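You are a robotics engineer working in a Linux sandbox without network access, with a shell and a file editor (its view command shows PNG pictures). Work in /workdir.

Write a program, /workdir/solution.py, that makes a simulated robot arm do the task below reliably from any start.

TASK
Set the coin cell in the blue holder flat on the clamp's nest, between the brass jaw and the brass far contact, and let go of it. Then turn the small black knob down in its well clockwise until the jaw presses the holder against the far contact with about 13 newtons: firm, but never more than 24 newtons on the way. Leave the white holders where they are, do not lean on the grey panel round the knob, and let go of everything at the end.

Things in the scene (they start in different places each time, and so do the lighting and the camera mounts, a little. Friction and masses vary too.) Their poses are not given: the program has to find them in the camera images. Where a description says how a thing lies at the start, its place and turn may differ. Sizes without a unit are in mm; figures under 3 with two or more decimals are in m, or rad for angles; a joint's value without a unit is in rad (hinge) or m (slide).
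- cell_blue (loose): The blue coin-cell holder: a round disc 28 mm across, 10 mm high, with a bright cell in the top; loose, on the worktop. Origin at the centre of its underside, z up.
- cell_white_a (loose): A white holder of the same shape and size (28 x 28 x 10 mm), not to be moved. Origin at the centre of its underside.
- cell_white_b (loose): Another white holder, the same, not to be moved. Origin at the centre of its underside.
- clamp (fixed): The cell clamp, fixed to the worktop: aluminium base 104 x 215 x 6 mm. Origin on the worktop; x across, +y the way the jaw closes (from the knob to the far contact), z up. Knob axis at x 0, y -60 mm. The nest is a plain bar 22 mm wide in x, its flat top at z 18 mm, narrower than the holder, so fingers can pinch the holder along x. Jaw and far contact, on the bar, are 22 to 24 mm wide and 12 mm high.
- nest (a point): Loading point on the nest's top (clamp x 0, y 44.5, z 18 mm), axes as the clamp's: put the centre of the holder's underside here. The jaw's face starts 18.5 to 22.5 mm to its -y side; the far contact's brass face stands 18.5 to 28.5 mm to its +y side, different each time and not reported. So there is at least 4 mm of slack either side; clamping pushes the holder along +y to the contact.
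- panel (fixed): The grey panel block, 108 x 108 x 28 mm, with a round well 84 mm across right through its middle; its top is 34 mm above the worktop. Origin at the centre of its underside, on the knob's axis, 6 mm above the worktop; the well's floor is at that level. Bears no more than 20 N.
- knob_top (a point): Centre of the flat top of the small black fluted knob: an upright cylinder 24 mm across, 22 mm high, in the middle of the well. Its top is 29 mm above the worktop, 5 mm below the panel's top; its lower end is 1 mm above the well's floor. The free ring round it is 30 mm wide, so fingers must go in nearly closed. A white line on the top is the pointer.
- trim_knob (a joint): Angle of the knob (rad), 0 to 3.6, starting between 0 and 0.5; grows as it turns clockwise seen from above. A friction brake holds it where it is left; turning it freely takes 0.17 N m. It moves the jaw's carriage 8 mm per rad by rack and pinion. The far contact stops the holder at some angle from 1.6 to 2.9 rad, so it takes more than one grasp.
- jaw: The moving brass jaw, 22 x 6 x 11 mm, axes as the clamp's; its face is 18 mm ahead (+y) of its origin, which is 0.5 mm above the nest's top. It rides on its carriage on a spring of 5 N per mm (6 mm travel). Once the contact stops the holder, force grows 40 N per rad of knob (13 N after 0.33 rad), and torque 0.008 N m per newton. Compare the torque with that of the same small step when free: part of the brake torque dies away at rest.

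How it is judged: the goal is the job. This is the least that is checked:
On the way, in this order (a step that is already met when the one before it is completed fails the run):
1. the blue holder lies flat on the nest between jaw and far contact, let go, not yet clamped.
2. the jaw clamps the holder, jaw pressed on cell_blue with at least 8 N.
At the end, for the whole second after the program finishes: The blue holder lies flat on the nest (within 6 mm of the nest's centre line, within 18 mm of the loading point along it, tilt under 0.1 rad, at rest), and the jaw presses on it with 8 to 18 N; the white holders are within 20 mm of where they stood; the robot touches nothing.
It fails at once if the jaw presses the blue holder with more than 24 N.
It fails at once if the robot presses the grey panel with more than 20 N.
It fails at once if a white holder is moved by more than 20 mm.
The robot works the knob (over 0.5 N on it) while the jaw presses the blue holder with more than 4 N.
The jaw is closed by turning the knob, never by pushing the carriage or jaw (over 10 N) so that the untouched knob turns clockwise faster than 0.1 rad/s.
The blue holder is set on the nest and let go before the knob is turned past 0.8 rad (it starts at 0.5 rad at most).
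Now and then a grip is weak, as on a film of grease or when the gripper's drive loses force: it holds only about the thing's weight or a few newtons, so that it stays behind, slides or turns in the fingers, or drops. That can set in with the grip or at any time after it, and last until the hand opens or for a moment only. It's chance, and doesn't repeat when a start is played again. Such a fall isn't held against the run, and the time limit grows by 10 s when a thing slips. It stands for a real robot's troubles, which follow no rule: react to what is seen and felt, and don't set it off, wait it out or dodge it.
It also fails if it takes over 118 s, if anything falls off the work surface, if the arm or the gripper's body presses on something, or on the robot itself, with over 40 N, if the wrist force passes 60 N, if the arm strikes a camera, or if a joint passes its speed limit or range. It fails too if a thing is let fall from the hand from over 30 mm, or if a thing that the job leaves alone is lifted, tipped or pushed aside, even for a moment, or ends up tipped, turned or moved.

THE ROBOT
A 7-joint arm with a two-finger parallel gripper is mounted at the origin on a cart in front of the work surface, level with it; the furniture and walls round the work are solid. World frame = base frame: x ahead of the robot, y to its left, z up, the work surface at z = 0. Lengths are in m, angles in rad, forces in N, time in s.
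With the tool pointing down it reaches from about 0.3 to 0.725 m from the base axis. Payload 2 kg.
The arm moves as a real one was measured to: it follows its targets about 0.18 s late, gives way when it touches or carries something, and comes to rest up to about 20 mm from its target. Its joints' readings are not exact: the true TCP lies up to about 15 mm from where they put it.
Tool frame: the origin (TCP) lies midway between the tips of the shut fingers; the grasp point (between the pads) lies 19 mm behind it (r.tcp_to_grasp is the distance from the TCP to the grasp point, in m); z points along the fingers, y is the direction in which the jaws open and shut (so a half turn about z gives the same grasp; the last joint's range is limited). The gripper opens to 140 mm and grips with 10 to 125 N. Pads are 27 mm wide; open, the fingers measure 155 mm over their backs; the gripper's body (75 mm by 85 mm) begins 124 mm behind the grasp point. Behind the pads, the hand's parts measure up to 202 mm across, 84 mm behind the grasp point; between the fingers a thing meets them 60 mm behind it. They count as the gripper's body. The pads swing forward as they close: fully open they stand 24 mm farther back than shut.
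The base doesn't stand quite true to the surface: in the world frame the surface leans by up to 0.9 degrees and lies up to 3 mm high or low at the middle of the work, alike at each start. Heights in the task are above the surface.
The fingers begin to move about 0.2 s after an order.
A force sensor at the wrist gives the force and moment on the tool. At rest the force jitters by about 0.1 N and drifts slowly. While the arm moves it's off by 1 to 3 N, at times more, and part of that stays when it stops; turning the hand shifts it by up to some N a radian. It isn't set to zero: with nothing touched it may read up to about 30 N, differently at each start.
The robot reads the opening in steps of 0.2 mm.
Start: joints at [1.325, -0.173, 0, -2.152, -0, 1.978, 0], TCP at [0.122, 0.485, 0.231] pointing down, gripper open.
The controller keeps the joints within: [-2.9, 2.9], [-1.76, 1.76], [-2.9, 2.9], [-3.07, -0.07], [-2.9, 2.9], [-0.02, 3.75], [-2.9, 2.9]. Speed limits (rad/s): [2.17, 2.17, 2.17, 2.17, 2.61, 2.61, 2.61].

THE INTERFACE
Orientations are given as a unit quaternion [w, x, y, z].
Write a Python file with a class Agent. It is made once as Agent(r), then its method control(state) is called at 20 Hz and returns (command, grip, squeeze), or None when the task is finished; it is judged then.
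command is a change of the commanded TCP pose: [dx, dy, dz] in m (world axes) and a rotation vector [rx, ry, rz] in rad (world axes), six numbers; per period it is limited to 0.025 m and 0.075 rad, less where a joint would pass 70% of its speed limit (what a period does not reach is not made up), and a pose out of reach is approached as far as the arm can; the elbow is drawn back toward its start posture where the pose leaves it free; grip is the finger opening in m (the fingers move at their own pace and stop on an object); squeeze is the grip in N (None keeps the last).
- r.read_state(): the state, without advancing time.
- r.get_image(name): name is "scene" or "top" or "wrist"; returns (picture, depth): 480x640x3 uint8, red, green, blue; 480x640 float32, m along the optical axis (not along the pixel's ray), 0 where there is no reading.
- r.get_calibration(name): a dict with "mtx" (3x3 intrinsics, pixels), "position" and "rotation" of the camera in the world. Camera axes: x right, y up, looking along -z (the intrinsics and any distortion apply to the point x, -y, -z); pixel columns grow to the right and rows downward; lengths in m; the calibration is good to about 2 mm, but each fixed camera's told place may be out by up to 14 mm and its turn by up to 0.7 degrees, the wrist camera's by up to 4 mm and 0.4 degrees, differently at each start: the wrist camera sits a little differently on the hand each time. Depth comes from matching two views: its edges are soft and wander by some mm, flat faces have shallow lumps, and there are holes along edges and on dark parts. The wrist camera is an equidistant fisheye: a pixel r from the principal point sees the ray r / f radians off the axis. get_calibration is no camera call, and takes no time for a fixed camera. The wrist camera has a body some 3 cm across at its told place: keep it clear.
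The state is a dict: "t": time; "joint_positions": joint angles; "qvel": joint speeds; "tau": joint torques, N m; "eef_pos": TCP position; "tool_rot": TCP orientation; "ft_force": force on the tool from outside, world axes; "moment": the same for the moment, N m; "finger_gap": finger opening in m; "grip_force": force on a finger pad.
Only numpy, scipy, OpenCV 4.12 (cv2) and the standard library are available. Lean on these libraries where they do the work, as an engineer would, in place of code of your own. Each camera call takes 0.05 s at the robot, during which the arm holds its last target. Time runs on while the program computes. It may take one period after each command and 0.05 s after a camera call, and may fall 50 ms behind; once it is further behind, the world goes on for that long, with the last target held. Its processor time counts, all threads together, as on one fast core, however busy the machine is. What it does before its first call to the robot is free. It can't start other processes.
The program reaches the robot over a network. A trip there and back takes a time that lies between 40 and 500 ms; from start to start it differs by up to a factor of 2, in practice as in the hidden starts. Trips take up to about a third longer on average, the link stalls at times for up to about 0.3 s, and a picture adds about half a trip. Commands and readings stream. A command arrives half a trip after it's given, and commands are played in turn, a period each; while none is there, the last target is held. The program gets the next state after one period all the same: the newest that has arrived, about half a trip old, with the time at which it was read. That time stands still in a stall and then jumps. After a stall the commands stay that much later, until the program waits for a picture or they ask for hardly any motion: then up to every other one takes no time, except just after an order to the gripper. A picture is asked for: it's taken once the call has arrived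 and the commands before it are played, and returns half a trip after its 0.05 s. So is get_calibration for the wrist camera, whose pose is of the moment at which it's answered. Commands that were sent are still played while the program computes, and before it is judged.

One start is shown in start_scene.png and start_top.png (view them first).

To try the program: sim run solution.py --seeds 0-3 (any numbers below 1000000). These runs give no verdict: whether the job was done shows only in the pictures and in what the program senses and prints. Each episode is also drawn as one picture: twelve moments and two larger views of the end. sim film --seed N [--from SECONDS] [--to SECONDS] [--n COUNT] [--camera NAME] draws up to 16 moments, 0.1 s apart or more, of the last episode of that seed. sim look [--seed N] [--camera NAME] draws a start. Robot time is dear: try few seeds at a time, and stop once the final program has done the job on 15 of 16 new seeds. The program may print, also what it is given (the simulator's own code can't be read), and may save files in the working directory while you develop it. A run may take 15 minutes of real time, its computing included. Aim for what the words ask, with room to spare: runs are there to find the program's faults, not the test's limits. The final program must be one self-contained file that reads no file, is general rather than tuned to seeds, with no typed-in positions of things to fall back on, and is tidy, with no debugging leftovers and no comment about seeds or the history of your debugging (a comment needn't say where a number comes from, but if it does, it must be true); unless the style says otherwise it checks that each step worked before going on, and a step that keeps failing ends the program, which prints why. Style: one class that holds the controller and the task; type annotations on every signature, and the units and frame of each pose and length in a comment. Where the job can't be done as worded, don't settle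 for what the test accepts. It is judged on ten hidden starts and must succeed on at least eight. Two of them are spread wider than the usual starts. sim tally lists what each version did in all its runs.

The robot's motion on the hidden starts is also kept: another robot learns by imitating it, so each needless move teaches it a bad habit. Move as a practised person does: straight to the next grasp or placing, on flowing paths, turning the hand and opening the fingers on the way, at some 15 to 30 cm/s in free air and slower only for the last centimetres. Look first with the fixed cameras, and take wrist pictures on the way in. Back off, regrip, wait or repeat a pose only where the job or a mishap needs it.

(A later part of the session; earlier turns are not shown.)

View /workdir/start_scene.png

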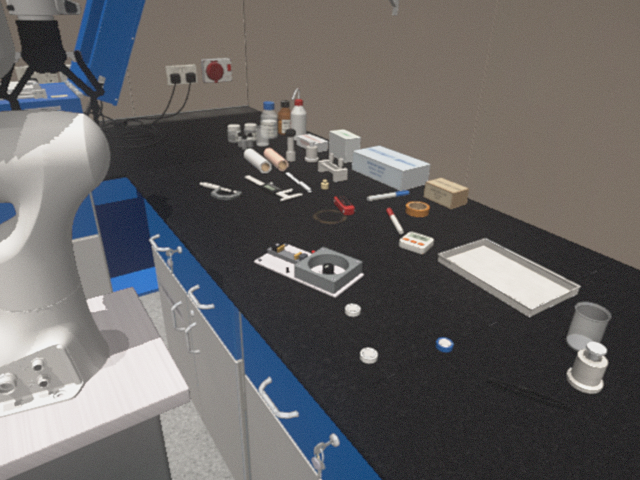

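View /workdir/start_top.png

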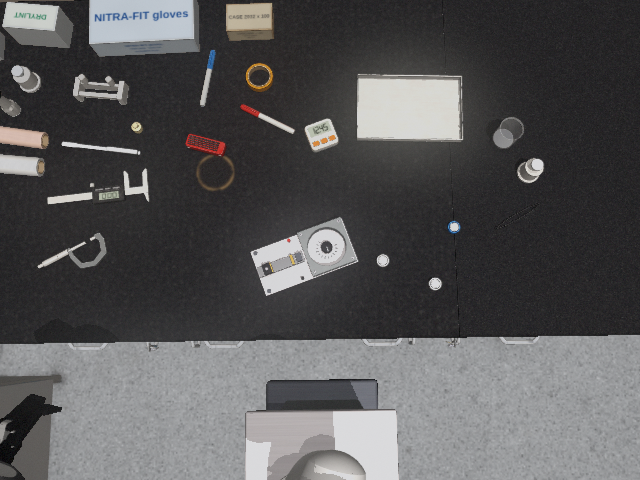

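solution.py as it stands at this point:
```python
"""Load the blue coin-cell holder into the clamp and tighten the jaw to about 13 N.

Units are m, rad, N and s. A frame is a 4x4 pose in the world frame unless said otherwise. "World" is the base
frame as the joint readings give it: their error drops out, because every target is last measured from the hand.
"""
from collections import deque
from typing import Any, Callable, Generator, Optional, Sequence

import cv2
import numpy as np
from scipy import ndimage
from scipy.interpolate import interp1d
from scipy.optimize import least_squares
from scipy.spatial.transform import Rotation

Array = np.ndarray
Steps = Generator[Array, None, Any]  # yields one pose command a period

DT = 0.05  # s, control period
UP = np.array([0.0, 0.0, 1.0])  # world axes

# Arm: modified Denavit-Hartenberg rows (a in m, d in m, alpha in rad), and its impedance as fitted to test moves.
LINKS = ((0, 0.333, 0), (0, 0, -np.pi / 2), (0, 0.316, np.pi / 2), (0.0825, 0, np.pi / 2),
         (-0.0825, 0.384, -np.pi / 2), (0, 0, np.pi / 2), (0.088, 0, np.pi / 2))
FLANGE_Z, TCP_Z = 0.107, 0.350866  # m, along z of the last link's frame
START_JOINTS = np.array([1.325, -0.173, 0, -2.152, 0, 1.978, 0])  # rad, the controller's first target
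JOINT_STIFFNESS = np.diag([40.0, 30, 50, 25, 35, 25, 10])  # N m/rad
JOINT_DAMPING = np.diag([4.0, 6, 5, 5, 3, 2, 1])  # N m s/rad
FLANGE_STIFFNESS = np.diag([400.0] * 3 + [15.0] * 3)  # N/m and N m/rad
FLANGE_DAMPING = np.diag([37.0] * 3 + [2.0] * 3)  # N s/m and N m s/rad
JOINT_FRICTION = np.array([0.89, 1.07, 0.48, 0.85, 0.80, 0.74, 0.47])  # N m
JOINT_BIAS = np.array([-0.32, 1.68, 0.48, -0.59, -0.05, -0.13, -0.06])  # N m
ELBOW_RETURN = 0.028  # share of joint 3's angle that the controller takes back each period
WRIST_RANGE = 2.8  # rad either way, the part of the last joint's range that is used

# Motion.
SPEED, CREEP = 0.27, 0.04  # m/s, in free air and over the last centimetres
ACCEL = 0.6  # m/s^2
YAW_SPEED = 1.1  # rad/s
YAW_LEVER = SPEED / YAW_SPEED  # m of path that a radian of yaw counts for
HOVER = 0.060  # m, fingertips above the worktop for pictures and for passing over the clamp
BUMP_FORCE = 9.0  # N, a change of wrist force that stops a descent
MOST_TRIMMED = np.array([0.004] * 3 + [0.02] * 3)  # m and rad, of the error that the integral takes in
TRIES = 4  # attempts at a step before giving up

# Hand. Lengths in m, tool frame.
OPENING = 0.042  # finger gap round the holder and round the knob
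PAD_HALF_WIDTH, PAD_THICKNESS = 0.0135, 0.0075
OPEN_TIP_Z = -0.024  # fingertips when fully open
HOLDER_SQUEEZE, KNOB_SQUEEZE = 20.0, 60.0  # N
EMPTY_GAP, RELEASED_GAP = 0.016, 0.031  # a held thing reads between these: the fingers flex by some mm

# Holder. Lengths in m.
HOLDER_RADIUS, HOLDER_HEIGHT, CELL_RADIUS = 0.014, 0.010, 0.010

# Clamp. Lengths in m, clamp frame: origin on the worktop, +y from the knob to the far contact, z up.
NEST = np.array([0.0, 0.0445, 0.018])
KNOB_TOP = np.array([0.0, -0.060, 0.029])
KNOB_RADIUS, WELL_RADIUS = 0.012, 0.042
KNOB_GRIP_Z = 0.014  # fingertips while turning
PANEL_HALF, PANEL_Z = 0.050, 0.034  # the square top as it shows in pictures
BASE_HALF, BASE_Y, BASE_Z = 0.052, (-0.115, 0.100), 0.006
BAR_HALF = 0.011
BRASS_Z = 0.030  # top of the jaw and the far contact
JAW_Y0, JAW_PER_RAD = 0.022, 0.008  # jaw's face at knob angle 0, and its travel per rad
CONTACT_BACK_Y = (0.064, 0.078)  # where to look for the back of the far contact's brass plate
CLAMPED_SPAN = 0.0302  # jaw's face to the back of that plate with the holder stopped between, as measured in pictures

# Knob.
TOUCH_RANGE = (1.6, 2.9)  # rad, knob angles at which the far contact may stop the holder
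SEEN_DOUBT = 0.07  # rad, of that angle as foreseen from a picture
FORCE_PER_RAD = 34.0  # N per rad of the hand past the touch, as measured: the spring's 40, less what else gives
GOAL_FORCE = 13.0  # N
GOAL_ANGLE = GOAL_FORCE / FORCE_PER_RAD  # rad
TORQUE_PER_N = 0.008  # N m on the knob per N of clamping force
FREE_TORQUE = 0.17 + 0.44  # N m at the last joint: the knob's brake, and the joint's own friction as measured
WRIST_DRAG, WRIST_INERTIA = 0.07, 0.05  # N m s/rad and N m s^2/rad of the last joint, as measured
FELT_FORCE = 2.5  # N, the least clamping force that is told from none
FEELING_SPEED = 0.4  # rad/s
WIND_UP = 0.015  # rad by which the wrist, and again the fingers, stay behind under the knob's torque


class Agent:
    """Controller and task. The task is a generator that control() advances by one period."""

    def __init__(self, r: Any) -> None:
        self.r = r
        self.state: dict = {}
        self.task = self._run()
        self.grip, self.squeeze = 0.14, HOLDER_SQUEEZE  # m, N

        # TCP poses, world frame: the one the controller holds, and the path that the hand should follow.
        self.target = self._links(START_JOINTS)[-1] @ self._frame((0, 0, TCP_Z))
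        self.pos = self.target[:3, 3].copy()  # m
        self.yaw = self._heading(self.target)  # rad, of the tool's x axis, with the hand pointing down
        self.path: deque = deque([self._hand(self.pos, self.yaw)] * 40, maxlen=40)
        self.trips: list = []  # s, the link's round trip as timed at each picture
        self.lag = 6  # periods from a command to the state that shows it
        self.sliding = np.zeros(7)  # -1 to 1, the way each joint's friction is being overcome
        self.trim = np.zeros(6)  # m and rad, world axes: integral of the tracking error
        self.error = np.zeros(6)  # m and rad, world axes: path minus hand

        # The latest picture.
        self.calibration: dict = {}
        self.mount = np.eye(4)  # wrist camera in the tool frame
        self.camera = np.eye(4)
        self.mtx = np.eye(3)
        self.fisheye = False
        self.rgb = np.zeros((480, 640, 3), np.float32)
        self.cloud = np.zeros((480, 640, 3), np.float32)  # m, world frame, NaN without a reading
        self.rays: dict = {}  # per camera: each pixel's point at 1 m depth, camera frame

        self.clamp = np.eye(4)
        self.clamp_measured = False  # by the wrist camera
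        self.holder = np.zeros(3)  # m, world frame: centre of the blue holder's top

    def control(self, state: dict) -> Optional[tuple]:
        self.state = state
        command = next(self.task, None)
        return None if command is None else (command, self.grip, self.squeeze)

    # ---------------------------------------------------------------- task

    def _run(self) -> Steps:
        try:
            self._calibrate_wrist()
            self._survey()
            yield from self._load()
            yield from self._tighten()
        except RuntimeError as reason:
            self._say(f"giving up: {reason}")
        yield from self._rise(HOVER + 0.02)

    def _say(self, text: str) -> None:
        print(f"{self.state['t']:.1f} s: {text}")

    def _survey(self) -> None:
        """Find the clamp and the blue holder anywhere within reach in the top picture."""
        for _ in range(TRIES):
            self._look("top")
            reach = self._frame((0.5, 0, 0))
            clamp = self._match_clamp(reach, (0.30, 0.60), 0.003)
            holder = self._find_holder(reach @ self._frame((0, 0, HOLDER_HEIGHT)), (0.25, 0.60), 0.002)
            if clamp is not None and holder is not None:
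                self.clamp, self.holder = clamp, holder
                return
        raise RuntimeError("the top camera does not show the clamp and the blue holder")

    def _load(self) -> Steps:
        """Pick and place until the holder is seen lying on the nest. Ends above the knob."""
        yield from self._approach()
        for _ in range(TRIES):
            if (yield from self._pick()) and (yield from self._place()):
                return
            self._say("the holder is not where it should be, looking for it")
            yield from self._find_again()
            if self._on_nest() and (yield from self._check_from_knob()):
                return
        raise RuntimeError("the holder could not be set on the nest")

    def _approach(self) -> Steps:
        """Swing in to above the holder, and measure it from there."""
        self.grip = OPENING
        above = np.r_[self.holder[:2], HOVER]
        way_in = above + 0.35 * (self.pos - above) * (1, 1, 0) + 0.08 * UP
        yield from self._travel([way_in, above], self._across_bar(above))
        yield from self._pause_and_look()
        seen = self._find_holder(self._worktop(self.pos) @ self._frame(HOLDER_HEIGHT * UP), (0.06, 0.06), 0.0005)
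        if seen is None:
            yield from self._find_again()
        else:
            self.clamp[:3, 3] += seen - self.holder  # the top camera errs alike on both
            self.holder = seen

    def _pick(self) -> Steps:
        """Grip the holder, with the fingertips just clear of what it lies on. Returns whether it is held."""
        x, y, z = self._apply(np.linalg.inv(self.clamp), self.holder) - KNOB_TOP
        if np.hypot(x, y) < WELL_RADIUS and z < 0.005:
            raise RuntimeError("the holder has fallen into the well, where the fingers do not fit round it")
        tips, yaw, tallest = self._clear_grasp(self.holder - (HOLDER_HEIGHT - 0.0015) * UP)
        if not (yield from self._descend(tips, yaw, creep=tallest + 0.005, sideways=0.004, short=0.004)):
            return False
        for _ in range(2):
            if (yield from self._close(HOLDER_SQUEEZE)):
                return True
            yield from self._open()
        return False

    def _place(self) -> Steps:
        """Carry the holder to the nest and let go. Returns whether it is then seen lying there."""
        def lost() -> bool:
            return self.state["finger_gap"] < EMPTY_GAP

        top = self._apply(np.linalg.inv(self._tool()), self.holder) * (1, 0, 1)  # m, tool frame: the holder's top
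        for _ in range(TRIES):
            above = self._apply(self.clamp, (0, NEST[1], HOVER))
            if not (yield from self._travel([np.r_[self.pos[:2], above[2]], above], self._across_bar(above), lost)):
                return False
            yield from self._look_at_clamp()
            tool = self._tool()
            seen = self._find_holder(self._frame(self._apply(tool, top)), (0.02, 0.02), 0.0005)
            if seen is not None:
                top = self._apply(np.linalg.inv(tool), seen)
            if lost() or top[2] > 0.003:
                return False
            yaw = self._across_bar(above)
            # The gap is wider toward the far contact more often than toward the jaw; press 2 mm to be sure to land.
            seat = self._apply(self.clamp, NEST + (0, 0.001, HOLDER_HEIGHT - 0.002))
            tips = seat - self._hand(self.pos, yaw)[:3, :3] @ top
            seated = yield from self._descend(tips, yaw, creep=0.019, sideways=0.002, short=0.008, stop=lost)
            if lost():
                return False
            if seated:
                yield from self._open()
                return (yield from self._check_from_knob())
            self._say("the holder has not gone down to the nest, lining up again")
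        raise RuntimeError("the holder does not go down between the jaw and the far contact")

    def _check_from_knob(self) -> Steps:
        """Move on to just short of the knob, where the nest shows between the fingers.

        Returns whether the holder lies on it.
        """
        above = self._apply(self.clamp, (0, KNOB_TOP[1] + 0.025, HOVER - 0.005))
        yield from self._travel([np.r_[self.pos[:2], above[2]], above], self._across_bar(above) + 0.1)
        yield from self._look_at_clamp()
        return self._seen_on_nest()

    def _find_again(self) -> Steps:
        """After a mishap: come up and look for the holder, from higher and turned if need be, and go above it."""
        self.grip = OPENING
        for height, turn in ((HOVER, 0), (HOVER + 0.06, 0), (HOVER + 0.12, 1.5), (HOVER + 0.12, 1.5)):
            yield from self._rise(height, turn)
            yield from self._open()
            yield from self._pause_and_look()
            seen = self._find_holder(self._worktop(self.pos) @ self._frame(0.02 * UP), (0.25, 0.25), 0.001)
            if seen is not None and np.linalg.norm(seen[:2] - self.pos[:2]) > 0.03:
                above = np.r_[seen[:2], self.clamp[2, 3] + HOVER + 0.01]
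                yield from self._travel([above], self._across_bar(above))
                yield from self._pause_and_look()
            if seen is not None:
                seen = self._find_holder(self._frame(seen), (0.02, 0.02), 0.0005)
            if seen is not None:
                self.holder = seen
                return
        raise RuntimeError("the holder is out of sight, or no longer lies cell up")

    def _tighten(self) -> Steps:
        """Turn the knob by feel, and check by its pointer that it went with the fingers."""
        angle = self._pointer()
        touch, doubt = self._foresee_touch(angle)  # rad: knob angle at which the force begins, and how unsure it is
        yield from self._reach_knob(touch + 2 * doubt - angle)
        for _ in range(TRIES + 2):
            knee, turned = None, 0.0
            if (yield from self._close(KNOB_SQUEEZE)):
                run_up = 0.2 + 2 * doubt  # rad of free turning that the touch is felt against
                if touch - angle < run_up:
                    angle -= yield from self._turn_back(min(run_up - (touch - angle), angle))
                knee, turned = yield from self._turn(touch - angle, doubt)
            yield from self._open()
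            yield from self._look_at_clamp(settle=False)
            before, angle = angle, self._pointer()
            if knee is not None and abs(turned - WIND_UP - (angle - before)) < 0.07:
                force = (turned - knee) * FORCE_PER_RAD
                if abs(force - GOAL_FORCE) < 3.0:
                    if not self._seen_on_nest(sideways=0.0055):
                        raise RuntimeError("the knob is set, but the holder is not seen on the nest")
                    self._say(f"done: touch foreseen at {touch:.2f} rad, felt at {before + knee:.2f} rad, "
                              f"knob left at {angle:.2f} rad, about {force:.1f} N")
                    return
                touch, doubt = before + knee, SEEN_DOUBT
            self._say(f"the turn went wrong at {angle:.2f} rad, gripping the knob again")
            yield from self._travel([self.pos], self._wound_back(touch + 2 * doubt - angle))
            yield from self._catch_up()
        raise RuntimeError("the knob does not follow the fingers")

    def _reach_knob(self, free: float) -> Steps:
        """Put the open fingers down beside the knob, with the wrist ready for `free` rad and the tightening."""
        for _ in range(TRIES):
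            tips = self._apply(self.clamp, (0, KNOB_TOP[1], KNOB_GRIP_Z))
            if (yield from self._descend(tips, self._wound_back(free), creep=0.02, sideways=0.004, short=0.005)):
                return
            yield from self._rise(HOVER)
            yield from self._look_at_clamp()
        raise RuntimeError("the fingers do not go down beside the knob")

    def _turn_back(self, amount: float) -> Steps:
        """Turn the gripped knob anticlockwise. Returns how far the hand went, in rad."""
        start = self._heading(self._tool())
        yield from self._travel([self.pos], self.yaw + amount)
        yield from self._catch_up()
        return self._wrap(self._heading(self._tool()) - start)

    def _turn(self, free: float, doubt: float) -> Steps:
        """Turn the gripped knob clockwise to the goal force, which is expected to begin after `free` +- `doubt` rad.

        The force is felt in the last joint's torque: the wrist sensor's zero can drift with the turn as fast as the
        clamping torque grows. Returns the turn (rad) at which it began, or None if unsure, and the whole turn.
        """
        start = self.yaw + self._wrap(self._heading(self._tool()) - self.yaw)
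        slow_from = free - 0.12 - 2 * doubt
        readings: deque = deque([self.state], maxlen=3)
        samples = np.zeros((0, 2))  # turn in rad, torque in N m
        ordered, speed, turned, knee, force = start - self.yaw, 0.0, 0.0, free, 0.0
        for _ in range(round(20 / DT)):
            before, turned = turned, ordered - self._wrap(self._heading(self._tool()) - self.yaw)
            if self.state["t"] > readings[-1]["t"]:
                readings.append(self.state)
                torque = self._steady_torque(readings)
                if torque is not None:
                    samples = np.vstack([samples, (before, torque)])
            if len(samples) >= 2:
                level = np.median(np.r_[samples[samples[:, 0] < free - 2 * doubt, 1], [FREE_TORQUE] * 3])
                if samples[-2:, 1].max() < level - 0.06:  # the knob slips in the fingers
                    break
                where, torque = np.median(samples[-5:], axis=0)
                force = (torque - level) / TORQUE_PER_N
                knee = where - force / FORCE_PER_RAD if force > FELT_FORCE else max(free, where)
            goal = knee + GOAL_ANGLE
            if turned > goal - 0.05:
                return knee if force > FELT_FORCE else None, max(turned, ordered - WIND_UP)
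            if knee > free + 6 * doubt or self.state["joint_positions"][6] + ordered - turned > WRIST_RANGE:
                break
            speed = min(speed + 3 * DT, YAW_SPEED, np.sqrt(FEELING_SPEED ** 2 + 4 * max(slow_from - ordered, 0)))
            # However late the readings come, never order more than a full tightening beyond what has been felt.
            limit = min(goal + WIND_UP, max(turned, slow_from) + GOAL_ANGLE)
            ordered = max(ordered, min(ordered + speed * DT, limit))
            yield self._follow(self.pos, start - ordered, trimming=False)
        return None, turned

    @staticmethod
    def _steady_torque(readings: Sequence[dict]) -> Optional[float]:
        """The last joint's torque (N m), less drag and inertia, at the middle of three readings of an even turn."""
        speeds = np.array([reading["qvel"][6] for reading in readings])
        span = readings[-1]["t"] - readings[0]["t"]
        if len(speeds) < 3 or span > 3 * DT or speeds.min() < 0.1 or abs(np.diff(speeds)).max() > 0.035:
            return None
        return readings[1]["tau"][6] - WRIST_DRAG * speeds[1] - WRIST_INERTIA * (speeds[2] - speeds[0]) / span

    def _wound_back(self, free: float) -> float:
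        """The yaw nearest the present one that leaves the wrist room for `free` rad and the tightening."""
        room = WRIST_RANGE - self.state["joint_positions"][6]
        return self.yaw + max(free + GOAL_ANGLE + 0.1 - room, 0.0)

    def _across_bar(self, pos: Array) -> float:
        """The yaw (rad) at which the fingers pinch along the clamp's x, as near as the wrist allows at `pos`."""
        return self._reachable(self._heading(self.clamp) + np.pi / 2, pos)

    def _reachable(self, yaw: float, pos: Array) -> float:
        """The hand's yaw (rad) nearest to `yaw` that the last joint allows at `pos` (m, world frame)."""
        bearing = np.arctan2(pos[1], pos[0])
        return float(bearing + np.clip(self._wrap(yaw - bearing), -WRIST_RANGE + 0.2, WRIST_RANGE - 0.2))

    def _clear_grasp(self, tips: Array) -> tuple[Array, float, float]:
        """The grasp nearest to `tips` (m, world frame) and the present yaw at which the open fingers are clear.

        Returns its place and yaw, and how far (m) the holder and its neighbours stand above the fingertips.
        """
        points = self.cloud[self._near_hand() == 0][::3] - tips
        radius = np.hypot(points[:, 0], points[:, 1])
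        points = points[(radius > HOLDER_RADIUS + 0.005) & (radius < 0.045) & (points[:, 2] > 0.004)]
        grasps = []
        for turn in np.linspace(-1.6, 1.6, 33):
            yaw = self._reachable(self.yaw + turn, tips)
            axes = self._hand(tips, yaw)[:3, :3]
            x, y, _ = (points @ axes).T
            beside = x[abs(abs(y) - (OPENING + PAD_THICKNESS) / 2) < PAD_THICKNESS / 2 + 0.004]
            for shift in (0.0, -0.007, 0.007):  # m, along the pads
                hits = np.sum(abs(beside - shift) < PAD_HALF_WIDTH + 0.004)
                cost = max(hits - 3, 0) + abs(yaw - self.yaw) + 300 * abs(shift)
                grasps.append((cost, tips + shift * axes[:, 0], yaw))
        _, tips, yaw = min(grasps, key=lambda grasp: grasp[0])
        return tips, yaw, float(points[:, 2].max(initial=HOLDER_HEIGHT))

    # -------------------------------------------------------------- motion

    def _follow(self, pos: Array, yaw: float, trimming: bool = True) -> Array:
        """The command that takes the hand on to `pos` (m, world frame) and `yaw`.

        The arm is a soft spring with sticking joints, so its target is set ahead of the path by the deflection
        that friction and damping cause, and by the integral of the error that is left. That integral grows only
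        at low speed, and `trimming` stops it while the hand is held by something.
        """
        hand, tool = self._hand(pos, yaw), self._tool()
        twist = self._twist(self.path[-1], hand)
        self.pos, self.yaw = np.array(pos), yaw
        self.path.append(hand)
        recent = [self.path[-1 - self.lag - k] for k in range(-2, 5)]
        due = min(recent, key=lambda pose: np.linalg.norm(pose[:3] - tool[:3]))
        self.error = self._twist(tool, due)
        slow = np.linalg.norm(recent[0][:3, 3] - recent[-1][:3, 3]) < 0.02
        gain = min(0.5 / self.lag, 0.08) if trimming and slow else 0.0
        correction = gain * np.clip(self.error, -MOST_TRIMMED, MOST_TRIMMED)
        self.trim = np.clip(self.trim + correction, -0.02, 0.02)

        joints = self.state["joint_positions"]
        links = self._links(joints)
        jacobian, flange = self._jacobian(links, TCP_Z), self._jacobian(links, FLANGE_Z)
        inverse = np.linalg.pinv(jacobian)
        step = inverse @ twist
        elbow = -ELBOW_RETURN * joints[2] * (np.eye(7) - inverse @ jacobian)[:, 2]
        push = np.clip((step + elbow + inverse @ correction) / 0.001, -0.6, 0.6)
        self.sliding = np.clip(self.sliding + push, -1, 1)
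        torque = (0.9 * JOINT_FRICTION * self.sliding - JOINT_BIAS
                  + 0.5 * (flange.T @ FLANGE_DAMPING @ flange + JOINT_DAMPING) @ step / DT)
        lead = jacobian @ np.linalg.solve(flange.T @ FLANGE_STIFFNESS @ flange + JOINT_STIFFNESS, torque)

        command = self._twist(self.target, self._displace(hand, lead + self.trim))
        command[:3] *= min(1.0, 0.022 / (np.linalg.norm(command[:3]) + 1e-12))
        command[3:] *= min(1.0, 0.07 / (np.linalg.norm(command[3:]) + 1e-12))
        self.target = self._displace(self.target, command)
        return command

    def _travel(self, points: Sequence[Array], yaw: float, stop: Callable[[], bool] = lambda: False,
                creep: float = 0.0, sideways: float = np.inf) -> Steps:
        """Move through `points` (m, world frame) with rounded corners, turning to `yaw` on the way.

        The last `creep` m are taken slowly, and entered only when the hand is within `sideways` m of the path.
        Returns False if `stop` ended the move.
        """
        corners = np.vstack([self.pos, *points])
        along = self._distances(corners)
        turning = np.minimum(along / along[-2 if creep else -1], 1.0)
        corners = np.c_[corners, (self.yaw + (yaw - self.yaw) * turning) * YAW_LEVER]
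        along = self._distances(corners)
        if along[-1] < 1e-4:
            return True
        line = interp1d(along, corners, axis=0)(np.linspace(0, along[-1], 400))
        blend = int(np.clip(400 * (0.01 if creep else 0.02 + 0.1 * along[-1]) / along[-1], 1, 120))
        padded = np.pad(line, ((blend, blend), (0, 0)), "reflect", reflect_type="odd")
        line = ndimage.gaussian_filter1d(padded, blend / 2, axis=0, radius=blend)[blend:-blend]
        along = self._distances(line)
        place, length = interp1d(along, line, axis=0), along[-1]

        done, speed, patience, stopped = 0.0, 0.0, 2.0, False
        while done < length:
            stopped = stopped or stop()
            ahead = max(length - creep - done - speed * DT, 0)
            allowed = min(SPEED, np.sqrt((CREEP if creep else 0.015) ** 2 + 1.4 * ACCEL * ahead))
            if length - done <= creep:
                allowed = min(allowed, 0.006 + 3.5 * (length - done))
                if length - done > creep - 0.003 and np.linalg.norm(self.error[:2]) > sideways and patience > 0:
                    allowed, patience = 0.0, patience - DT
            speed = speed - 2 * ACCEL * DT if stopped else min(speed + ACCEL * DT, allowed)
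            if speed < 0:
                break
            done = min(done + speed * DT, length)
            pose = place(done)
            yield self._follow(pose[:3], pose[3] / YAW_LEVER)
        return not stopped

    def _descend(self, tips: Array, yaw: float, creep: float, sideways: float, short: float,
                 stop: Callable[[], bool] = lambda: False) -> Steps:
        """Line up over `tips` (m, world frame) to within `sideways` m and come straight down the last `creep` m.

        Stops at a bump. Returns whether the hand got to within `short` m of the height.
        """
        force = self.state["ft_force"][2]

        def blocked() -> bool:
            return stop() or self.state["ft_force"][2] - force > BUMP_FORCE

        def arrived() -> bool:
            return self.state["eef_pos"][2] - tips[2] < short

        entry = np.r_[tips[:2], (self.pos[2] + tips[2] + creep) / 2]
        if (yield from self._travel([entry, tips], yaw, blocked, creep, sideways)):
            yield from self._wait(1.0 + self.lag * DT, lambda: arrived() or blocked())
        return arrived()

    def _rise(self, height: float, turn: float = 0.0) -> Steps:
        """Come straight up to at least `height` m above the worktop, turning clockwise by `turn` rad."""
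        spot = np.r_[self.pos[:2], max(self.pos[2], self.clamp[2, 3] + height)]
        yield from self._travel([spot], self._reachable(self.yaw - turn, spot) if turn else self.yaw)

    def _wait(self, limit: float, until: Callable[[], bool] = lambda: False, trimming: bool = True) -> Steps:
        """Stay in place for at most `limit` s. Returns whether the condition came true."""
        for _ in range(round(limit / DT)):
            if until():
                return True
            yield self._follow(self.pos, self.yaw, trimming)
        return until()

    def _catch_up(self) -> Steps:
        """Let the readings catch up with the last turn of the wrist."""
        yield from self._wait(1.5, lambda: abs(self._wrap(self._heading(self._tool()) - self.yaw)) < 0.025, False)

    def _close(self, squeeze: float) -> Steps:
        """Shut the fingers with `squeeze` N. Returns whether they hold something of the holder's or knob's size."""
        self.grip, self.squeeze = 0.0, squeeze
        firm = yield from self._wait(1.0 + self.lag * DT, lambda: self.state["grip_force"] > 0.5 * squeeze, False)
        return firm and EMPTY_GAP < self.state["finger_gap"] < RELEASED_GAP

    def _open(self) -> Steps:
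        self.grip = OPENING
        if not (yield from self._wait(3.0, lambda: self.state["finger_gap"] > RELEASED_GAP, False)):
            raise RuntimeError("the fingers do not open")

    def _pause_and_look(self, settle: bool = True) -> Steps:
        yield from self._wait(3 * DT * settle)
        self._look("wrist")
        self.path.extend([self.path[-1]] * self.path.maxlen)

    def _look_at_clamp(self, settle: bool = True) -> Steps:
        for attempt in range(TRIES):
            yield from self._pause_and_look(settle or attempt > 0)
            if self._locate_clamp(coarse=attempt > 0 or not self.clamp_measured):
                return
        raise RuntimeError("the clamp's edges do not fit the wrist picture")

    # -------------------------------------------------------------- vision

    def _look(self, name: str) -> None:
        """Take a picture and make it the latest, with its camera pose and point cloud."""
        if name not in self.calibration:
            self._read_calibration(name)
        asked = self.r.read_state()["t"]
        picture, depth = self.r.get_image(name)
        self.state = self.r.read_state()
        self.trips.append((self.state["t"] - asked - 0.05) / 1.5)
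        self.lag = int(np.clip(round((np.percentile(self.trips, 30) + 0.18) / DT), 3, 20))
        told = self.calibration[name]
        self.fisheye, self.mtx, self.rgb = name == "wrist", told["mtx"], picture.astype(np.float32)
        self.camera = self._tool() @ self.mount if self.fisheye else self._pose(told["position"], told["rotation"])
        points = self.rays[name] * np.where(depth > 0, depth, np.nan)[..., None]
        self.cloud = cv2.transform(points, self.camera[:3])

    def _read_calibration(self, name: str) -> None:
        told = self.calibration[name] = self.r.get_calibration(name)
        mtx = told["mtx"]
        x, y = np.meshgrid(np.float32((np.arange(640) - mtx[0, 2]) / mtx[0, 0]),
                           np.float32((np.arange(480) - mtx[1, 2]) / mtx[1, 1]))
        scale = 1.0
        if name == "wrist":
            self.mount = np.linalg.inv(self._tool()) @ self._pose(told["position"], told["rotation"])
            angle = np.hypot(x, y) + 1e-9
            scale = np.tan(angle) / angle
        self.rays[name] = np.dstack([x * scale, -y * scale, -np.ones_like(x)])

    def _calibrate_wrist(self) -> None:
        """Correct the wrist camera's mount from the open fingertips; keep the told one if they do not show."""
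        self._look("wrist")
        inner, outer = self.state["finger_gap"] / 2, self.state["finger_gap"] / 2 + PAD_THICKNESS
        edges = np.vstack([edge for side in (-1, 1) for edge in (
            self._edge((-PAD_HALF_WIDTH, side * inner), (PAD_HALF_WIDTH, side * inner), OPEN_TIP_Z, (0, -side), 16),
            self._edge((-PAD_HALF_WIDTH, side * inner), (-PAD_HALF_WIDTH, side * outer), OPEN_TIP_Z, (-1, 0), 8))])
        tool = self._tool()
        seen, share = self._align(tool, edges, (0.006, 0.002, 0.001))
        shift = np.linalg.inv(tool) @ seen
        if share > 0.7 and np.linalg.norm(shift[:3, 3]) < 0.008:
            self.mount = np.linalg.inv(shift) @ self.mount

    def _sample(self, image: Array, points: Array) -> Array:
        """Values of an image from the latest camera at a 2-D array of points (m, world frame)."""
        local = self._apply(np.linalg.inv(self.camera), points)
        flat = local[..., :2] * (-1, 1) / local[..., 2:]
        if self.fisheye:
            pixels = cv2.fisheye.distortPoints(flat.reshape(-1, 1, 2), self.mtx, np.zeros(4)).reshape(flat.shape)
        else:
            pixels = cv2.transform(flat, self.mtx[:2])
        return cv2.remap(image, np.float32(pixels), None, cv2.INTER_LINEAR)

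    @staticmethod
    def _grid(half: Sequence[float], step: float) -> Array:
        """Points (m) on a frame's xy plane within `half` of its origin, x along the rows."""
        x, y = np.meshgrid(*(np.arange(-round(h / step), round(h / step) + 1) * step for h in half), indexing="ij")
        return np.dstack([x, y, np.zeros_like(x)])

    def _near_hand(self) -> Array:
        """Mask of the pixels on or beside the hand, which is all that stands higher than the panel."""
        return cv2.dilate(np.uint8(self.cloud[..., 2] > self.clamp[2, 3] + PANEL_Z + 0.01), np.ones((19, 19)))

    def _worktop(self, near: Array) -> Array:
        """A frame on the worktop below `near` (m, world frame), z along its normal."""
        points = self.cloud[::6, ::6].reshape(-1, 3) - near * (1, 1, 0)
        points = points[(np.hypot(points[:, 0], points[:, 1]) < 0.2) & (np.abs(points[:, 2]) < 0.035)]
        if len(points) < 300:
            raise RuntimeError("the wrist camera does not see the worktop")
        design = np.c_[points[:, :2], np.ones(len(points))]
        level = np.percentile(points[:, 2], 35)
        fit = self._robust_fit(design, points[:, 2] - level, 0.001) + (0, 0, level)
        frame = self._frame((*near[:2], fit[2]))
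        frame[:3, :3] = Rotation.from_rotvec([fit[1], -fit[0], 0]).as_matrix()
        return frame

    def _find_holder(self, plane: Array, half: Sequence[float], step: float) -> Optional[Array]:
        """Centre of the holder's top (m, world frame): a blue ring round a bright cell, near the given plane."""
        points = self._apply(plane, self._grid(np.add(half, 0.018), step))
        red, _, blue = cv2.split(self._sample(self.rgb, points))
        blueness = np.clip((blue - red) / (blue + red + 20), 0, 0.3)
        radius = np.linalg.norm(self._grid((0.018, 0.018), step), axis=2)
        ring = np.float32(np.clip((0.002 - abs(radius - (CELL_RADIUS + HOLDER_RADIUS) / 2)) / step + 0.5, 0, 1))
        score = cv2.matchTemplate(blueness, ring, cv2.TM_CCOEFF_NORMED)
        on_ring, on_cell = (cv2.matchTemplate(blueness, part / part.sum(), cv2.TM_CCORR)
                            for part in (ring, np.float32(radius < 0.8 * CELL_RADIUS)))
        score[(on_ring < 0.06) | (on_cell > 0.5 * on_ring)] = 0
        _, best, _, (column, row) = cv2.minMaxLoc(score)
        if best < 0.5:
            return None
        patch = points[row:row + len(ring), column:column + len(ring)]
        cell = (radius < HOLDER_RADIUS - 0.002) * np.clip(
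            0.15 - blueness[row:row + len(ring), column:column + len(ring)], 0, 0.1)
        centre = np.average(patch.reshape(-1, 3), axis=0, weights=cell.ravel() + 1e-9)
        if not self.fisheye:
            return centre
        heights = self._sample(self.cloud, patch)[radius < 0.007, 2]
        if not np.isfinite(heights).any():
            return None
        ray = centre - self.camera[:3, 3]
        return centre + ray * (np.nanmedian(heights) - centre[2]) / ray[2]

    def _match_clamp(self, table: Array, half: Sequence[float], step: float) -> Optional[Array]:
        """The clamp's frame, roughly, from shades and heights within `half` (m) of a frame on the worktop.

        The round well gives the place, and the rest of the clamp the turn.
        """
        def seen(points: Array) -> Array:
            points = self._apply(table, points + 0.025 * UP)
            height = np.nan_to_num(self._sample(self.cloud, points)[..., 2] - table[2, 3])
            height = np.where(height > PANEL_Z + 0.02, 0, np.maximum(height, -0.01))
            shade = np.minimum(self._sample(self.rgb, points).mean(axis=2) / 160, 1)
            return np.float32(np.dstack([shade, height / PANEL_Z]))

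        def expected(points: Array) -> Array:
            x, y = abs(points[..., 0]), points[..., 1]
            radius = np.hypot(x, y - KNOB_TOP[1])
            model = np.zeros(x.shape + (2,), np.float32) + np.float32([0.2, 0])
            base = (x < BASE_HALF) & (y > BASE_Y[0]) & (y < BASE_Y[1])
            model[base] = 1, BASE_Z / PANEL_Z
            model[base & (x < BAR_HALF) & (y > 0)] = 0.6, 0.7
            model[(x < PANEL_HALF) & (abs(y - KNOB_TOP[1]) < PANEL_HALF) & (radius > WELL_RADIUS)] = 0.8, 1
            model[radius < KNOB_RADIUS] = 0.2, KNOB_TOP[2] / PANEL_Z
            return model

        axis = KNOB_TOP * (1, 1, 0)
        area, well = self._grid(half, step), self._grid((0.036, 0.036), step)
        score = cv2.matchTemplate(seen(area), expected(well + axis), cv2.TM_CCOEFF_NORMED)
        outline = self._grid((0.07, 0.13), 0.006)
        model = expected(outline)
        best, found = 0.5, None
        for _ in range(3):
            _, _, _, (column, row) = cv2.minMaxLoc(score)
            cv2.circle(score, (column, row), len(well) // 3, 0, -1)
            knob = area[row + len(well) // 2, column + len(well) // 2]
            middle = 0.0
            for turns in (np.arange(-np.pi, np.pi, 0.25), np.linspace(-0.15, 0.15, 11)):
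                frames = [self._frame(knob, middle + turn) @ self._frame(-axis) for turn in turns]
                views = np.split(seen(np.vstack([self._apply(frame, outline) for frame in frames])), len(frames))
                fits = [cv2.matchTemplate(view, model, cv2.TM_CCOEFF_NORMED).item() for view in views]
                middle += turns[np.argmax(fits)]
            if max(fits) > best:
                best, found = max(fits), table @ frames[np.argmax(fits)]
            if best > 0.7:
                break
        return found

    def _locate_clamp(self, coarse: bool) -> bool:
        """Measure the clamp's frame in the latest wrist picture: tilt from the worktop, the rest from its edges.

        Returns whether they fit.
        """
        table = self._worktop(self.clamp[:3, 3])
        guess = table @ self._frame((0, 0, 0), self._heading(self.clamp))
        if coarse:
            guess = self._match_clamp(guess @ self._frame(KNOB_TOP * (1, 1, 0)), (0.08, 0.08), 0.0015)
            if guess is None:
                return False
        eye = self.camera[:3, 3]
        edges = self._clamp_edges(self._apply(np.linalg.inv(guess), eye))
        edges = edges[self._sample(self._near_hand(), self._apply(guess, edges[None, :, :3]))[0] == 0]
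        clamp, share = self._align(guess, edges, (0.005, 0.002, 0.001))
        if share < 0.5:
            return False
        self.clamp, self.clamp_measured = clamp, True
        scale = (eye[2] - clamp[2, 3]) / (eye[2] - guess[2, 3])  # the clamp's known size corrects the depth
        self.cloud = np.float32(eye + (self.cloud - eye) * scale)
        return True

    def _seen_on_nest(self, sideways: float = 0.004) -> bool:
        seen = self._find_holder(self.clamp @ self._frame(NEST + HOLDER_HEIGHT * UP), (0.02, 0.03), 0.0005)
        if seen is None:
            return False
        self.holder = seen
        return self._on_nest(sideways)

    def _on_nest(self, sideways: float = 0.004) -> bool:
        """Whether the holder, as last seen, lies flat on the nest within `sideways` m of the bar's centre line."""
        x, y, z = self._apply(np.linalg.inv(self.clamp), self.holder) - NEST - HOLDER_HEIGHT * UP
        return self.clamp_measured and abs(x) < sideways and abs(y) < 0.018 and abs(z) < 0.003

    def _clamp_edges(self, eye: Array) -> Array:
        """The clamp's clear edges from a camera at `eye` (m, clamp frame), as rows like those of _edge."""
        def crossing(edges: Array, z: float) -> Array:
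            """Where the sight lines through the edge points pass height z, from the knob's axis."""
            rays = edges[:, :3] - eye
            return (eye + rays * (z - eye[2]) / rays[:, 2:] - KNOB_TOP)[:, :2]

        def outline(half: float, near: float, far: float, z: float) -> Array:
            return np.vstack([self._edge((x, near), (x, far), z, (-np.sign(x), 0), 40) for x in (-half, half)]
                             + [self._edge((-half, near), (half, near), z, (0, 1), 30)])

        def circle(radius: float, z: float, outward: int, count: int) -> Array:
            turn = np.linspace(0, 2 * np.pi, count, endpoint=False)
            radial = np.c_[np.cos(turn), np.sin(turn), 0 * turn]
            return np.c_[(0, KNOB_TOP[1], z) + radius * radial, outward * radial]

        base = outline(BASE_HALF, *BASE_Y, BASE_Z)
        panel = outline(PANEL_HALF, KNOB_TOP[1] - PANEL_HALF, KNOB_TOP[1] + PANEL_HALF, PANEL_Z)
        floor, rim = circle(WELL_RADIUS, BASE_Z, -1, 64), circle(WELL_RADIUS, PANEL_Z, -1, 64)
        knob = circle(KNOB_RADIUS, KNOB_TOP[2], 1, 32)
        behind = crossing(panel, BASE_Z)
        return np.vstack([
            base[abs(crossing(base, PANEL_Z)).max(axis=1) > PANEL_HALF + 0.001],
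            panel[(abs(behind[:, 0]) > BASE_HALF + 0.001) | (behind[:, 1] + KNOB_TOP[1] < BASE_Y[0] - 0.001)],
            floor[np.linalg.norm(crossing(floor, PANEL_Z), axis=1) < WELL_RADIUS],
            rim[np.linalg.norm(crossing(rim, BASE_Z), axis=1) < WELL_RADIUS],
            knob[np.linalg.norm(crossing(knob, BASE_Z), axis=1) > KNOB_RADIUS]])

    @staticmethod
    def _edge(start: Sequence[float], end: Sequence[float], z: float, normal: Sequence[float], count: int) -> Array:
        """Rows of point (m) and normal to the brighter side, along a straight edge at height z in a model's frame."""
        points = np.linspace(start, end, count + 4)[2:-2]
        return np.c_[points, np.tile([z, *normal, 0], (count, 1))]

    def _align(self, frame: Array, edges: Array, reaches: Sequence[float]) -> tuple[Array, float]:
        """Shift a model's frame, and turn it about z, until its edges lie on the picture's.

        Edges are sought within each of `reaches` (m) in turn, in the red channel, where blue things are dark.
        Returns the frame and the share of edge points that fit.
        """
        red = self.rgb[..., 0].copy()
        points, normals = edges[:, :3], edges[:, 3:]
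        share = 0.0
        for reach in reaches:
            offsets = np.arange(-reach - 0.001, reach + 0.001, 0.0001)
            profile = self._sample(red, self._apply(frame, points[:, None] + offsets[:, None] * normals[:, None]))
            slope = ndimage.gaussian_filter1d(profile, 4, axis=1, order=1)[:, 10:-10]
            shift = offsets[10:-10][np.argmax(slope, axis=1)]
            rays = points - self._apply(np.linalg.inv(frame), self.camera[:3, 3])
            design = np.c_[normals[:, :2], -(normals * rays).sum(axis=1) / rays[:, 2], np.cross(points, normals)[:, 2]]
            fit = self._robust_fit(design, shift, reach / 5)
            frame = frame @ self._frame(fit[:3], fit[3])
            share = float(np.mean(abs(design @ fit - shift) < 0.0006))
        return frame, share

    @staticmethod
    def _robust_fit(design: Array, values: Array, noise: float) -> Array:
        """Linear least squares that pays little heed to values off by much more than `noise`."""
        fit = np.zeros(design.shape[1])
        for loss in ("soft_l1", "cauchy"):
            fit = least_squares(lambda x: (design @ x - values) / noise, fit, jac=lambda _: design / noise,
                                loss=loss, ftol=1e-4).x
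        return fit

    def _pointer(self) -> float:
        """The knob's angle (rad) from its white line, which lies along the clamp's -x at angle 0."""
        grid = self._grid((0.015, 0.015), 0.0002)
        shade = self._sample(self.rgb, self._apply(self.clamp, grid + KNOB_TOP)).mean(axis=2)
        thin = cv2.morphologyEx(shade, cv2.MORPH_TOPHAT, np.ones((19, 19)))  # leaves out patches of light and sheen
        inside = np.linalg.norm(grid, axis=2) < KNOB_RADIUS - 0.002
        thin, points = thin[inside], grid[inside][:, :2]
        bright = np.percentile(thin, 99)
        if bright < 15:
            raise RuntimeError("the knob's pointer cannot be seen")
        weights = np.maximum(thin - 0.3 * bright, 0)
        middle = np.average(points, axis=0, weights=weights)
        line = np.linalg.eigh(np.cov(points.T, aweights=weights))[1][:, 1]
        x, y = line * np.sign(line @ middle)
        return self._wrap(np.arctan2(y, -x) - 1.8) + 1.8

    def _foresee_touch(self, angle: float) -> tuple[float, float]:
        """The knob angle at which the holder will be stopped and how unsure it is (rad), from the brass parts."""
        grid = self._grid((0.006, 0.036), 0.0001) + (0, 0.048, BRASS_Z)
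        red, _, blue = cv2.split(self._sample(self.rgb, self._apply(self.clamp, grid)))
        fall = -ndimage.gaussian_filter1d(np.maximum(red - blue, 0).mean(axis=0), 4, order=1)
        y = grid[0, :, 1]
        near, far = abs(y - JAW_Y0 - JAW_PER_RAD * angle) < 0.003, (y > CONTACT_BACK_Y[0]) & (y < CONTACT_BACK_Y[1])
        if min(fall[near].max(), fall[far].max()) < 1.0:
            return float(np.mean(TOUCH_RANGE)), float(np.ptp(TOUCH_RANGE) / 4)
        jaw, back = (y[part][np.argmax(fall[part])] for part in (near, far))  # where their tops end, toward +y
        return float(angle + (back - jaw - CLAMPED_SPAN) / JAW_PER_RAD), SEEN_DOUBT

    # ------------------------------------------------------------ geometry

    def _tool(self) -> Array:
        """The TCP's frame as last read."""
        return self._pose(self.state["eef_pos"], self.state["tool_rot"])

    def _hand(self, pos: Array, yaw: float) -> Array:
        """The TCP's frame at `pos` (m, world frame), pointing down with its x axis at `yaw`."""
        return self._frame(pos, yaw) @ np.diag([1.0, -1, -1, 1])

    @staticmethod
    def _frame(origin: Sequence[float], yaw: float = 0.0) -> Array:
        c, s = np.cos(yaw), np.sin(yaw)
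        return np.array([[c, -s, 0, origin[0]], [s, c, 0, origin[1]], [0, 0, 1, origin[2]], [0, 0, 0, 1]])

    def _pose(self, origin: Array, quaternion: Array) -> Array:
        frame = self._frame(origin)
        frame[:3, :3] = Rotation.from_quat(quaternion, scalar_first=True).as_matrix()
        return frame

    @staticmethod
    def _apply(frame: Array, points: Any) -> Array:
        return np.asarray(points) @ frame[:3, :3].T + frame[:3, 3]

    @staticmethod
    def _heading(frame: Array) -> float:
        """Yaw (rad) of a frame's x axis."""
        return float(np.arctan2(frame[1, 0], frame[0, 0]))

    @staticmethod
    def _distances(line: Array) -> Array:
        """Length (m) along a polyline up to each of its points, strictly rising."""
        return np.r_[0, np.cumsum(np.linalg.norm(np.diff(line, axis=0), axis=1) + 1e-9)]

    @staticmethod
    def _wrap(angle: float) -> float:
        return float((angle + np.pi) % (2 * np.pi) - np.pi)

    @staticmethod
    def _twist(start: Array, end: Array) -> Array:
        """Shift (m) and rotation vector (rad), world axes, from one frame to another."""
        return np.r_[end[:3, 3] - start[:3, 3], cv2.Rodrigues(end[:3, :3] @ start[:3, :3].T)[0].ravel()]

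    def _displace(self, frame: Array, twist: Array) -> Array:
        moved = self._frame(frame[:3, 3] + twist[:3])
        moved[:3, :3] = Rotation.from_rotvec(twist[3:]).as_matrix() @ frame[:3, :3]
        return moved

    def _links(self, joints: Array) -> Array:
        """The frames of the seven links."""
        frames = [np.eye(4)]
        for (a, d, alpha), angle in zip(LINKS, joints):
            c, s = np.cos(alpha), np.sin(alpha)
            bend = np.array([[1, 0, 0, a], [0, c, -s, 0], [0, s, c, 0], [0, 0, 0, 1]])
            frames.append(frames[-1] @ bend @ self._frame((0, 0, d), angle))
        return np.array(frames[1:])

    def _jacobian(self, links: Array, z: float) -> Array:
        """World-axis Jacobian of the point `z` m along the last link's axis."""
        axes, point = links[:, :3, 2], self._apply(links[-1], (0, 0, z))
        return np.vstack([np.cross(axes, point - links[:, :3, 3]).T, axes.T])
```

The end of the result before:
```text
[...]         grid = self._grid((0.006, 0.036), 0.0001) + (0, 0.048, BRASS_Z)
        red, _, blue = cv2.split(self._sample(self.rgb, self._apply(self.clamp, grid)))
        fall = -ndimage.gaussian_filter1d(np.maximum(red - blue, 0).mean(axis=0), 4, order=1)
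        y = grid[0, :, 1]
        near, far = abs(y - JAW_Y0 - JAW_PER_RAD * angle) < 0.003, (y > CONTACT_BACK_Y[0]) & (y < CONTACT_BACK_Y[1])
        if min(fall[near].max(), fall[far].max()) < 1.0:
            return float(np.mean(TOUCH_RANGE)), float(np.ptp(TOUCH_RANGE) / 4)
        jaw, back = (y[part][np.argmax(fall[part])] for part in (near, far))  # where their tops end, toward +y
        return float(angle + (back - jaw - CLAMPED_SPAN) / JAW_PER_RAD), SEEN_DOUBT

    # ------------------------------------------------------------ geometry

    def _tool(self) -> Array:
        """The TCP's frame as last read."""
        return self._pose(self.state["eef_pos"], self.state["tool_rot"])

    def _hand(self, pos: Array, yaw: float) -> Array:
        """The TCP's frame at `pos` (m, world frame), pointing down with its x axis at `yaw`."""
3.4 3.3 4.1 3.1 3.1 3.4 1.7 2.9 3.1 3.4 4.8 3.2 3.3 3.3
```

```bash
cd /workdir; python3 - <<'E'
s=open('solution.py').read()
def rep(a,b):
    global s
    assert a in s,a
    s=s.replace(a,b)
rep('''[FREE_TORQUE] * 3])
''','''[FREE_TORQUE] * 3])
                level = min(level, FREE_TORQUE + FELT_FORCE * TORQUE_PER_N)  # the jaw may be pressing already
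''')
rep("return knee if force > FELT_FORCE else None, max","return (knee if force > 2 * FELT_FORCE else None), max")
rep('''                    self._say(f"done: touch foreseen at {touch:.2f} rad, felt at {before + knee:.2f} rad, "
                              f"knob left at {angle:.2f} rad, about {force:.1f} N")
''','''                    self._say(f"done: about {force:.1f} N, touch foreseen at {touch:.2f} rad and felt at "
                              f"{before + knee:.2f} rad, knob left at {angle:.2f} rad, "
                              f"holder {np.round(1000 * self._nest_offset(), 1)} mm from the loading point")
''')
rep('''        x, y, z = self._apply(np.linalg.inv(self.clamp), self.holder) - NEST - HOLDER_HEIGHT * UP
        return self.clamp_measured and abs(x) < sideways and abs(y) < 0.018 and abs(z) < 0.003
''','''        x, y, z = self._nest_offset()
        return self.clamp_measured and abs(x) < sideways and abs(y) < 0.018 and abs(z) < 0.003

    def _nest_offset(self) -> Array:
        """From the loading point to the holder's underside as last seen, in m along the clamp's axes."""
        return self._apply(np.linalg.inv(self.clamp), self.holder) - NEST - HOLDER_HEIGHT * UP
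''')
rep('''def _seen_on_nest(self, sideways: float = 0.004) -> bool:
''','''def _seen_on_nest(self, sideways: float = 0.004) -> bool:
        """Whether the latest picture shows the holder on the nest, within `sideways` m of the bar's centre line."""
''')
rep("reach = self._frame((0.5, 0, 0))","reach = self._frame((0.5, 0, 0))  # middle of the searched area, which spans the arm's reach")
rep("above = np.r_[self.holder[:2], HOVER]\n","above = np.r_[self.holder[:2], HOVER]  # m, world frame, as is the way in\n")
rep("self.holder) - KNOB_TOP\n","self.holder) - KNOB_TOP  # m, clamp axes\n")
rep("above = self._apply(self.clamp, (0, NEST[1], HOVER))","above = self._apply(self.clamp, (0, NEST[1], HOVER))  # m, world frame, as are seat and tips")
rep("KNOB_TOP[1] + 0.025, HOVER - 0.005))","KNOB_TOP[1] + 0.025, HOVER - 0.005))  # m, world frame")
rep("self.clamp[2, 3] + HOVER + 0.01]","self.clamp[2, 3] + HOVER + 0.01]  # m, world frame")
rep("(0, KNOB_TOP[1], KNOB_GRIP_Z))","(0, KNOB_TOP[1], KNOB_GRIP_Z))  # m, world frame")
rep("[::3] - tips\n","[::3] - tips  # m, world axes\n")
rep("tips[2] + creep) / 2]","tips[2] + creep) / 2]  # m, world frame")
rep("self.clamp[2, 3] + height)]","self.clamp[2, 3] + height)]  # m, world frame")
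rep("* YAW_LEVER]\n","* YAW_LEVER]  # x, y, z and yaw, all in m\n")
rep("+ (0, 0.048, BRASS_Z)\n","+ (0, 0.048, BRASS_Z)  # m, clamp frame: along the bar\n")
rep("grid = self._grid((0.015, 0.015), 0.0002)\n","grid = self._grid((0.015, 0.015), 0.0002)  # m, clamp axes, from the knob's top\n")
rep("        self.clamp = np.eye(4)\n","        self.clamp = np.eye(4)  # the clamp's frame, in the world frame\n")
rep("        self.camera = np.eye(4)\n","        self.camera = np.eye(4)  # in the world frame\n")
rep('''turned, knee, force = start - self.yaw, 0.0, 0.0, free, 0.0
''','''turned, knee, force = start - self.yaw, 0.0, 0.0, free, 0.0  # rad, rad/s, rad, rad, N
''')
rep('''def _open(self) -> Steps:
''','''def _open(self) -> Steps:
        """Open the fingers and wait until they are seen to have let go."""
''')
rep('''def _pause_and_look(self, settle: bool = True) -> Steps:
''','''def _pause_and_look(self, settle: bool = True) -> Steps:
        """Take a wrist picture, after letting the arm come to rest if it has to `settle`."""
''')
rep('''def _look_at_clamp(self, settle: bool = True) -> Steps:
''','''def _look_at_clamp(self, settle: bool = True) -> Steps:
        """Take wrist pictures until the clamp's frame is measured in one."""
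''')
rep('''def _read_calibration(self, name: str) -> None:
''','''def _read_calibration(self, name: str) -> None:
        """Ask for a camera's calibration, once and with the arm at rest, and work out its pixels' rays."""
''')
rep('''yaw: float = 0.0) -> Array:
        c, s''','''yaw: float = 0.0) -> Array:
        """A level frame at `origin` (m, in its parent frame), turned by `yaw` rad about z."""
        c, s''')
rep('''quaternion: Array) -> Array:
''','''quaternion: Array) -> Array:
        """A frame from a place (m) and a quaternion [w, x, y, z], world frame."""
''')
rep('''points: Any) -> Array:
''','''points: Any) -> Array:
        """Points (m) given in `frame`, in its parent frame."""
''')
rep('''twist: Array) -> Array:
''','''twist: Array) -> Array:
        """A frame moved by a shift (m) and a rotation vector (rad), world axes."""
''')
rep('"""The frames of the seven links."""','"""The frames of the seven links, in the world frame, at the given joint angles (rad)."""')
open('solution.py','w').write(s)
E
awk 'length>120' solution.py; sim run solution.py --seeds 100-107
```

```text
seed 100: ran (21.07 s, 0.4 s of it while the program computed)
  peaks (forces smoothed over 0.04 s; joint_speed as a share of its limit): {'wrist_N': 10.95, 'joint_speed': 0.42}
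  printed:
    18.8 s: done: about 13.5 N, touch foreseen at 2.62 rad and felt at 2.62 rad, knob left at 3.00 rad, holder [ 2.7 13.3  0.1] mm from the loading point
seed 101: ran (22.39 s, 0.47 s of it while the program computed)
  peaks (forces smoothed over 0.04 s; joint_speed as a share of its limit): {'wrist_N': 10.87, 'joint_speed': 0.41}
  printed:
    20.1 s: done: about 12.7 N, touch foreseen at 2.98 rad and felt at 2.93 rad, knob left at 3.32 rad, holder [ 0.2 14.9 -0.3] mm from the loading point
seed 102: ran (21.35 s, 0.46 s of it while the program computed)
  peaks (forces smoothed over 0.04 s; joint_speed as a share of its limit): {'wrist_N': 12.45, 'joint_speed': 0.44}
  printed:
    19.1 s: done: about 13.0 N, touch foreseen at 2.98 rad and felt at 3.00 rad, knob left at 3.38 rad, holder [ 0.5 16.4 -0.2] mm from the loading point
seed 103: ran (27.62 s, 0.34 s of it while the program computed)
  peaks (forces smoothed over 0.04 s; joint_speed as a share of its limit): {'wrist_N': 10.65, 'joint_speed': 0.46}
  printed:
    20.2 s: the turn went wrong at 3.02 rad, gripping the knob again
    25.3 s: done: about 14.0 N, touch foreseen at 2.62 rad and felt at 2.64 rad, knob left at 3.04 rad, holder [ 2.  12.9 -0. ] mm from the loading point
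seed 104: ran (21.25 s, 0.24 s of it while the program computed)
  peaks (forces smoothed over 0.04 s; joint_speed as a share of its limit): {'wrist_N': 10.93, 'joint_speed': 0.42}
  printed:
    18.9 s: done: about 13.0 N, touch foreseen at 2.59 rad and felt at 2.58 rad, knob left at 2.93 rad, holder [ 1.7 11.6 -0.4] mm from the loading point
seed 105: ran (22.4 s, 0.32 s of it while the program computed)
  peaks (forces smoothed over 0.04 s; joint_speed as a share of its limit): {'wrist_N': 5.08, 'joint_speed': 0.41}
  printed:
    20.1 s: done: about 13.6 N, touch foreseen at 2.54 rad and felt at 2.52 rad, knob left at 2.91 rad, holder [ 0.8 12.1 -0.2] mm from the loading point
seed 106: ran (20.97 s, 0.23 s of it while the program computed)
  peaks (forces smoothed over 0.04 s; joint_speed as a share of its limit): {'wrist_N': 10.74, 'joint_speed': 0.42}
  printed:
    18.6 s: done: about 13.2 N, touch foreseen at 2.18 rad and felt at 2.21 rad, knob left at 2.56 rad, holder [ 2.1  9.1 -0.1] mm from the loading point
seed 107: ran (21.98 s, 0.3 s of it while the program computed)
  peaks (forces smoothed over 0.04 s; joint_speed as a share of its limit): {'wrist_N': 9.88, 'joint_speed': 0.48}
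  printed:
    19.7 s: done: about 13.7 N, touch foreseen at 2.01 rad and felt at 1.99 rad, knob left at 2.41 rad, holder [ 1.6  7.6 -0.1] mm from the loading point
seed 100 drawn, picture: /workdir/pics/film_36_100.png
seed 101 drawn, picture: /workdir/pics/film_36_101.png
seed 102 drawn, picture: /workdir/pics/film_36_102.png
seed 103 drawn, picture: /workdir/pics/film_36_103.png
seed 104 drawn, picture: /workdir/pics/film_36_104.png
seed 105 drawn, picture: /workdir/pics/film_36_105.png
seed 106 drawn, picture: /workdir/pics/film_36_106.png
seed 107 drawn, picture: /workdir/pics/film_36_107.png
8 run
```

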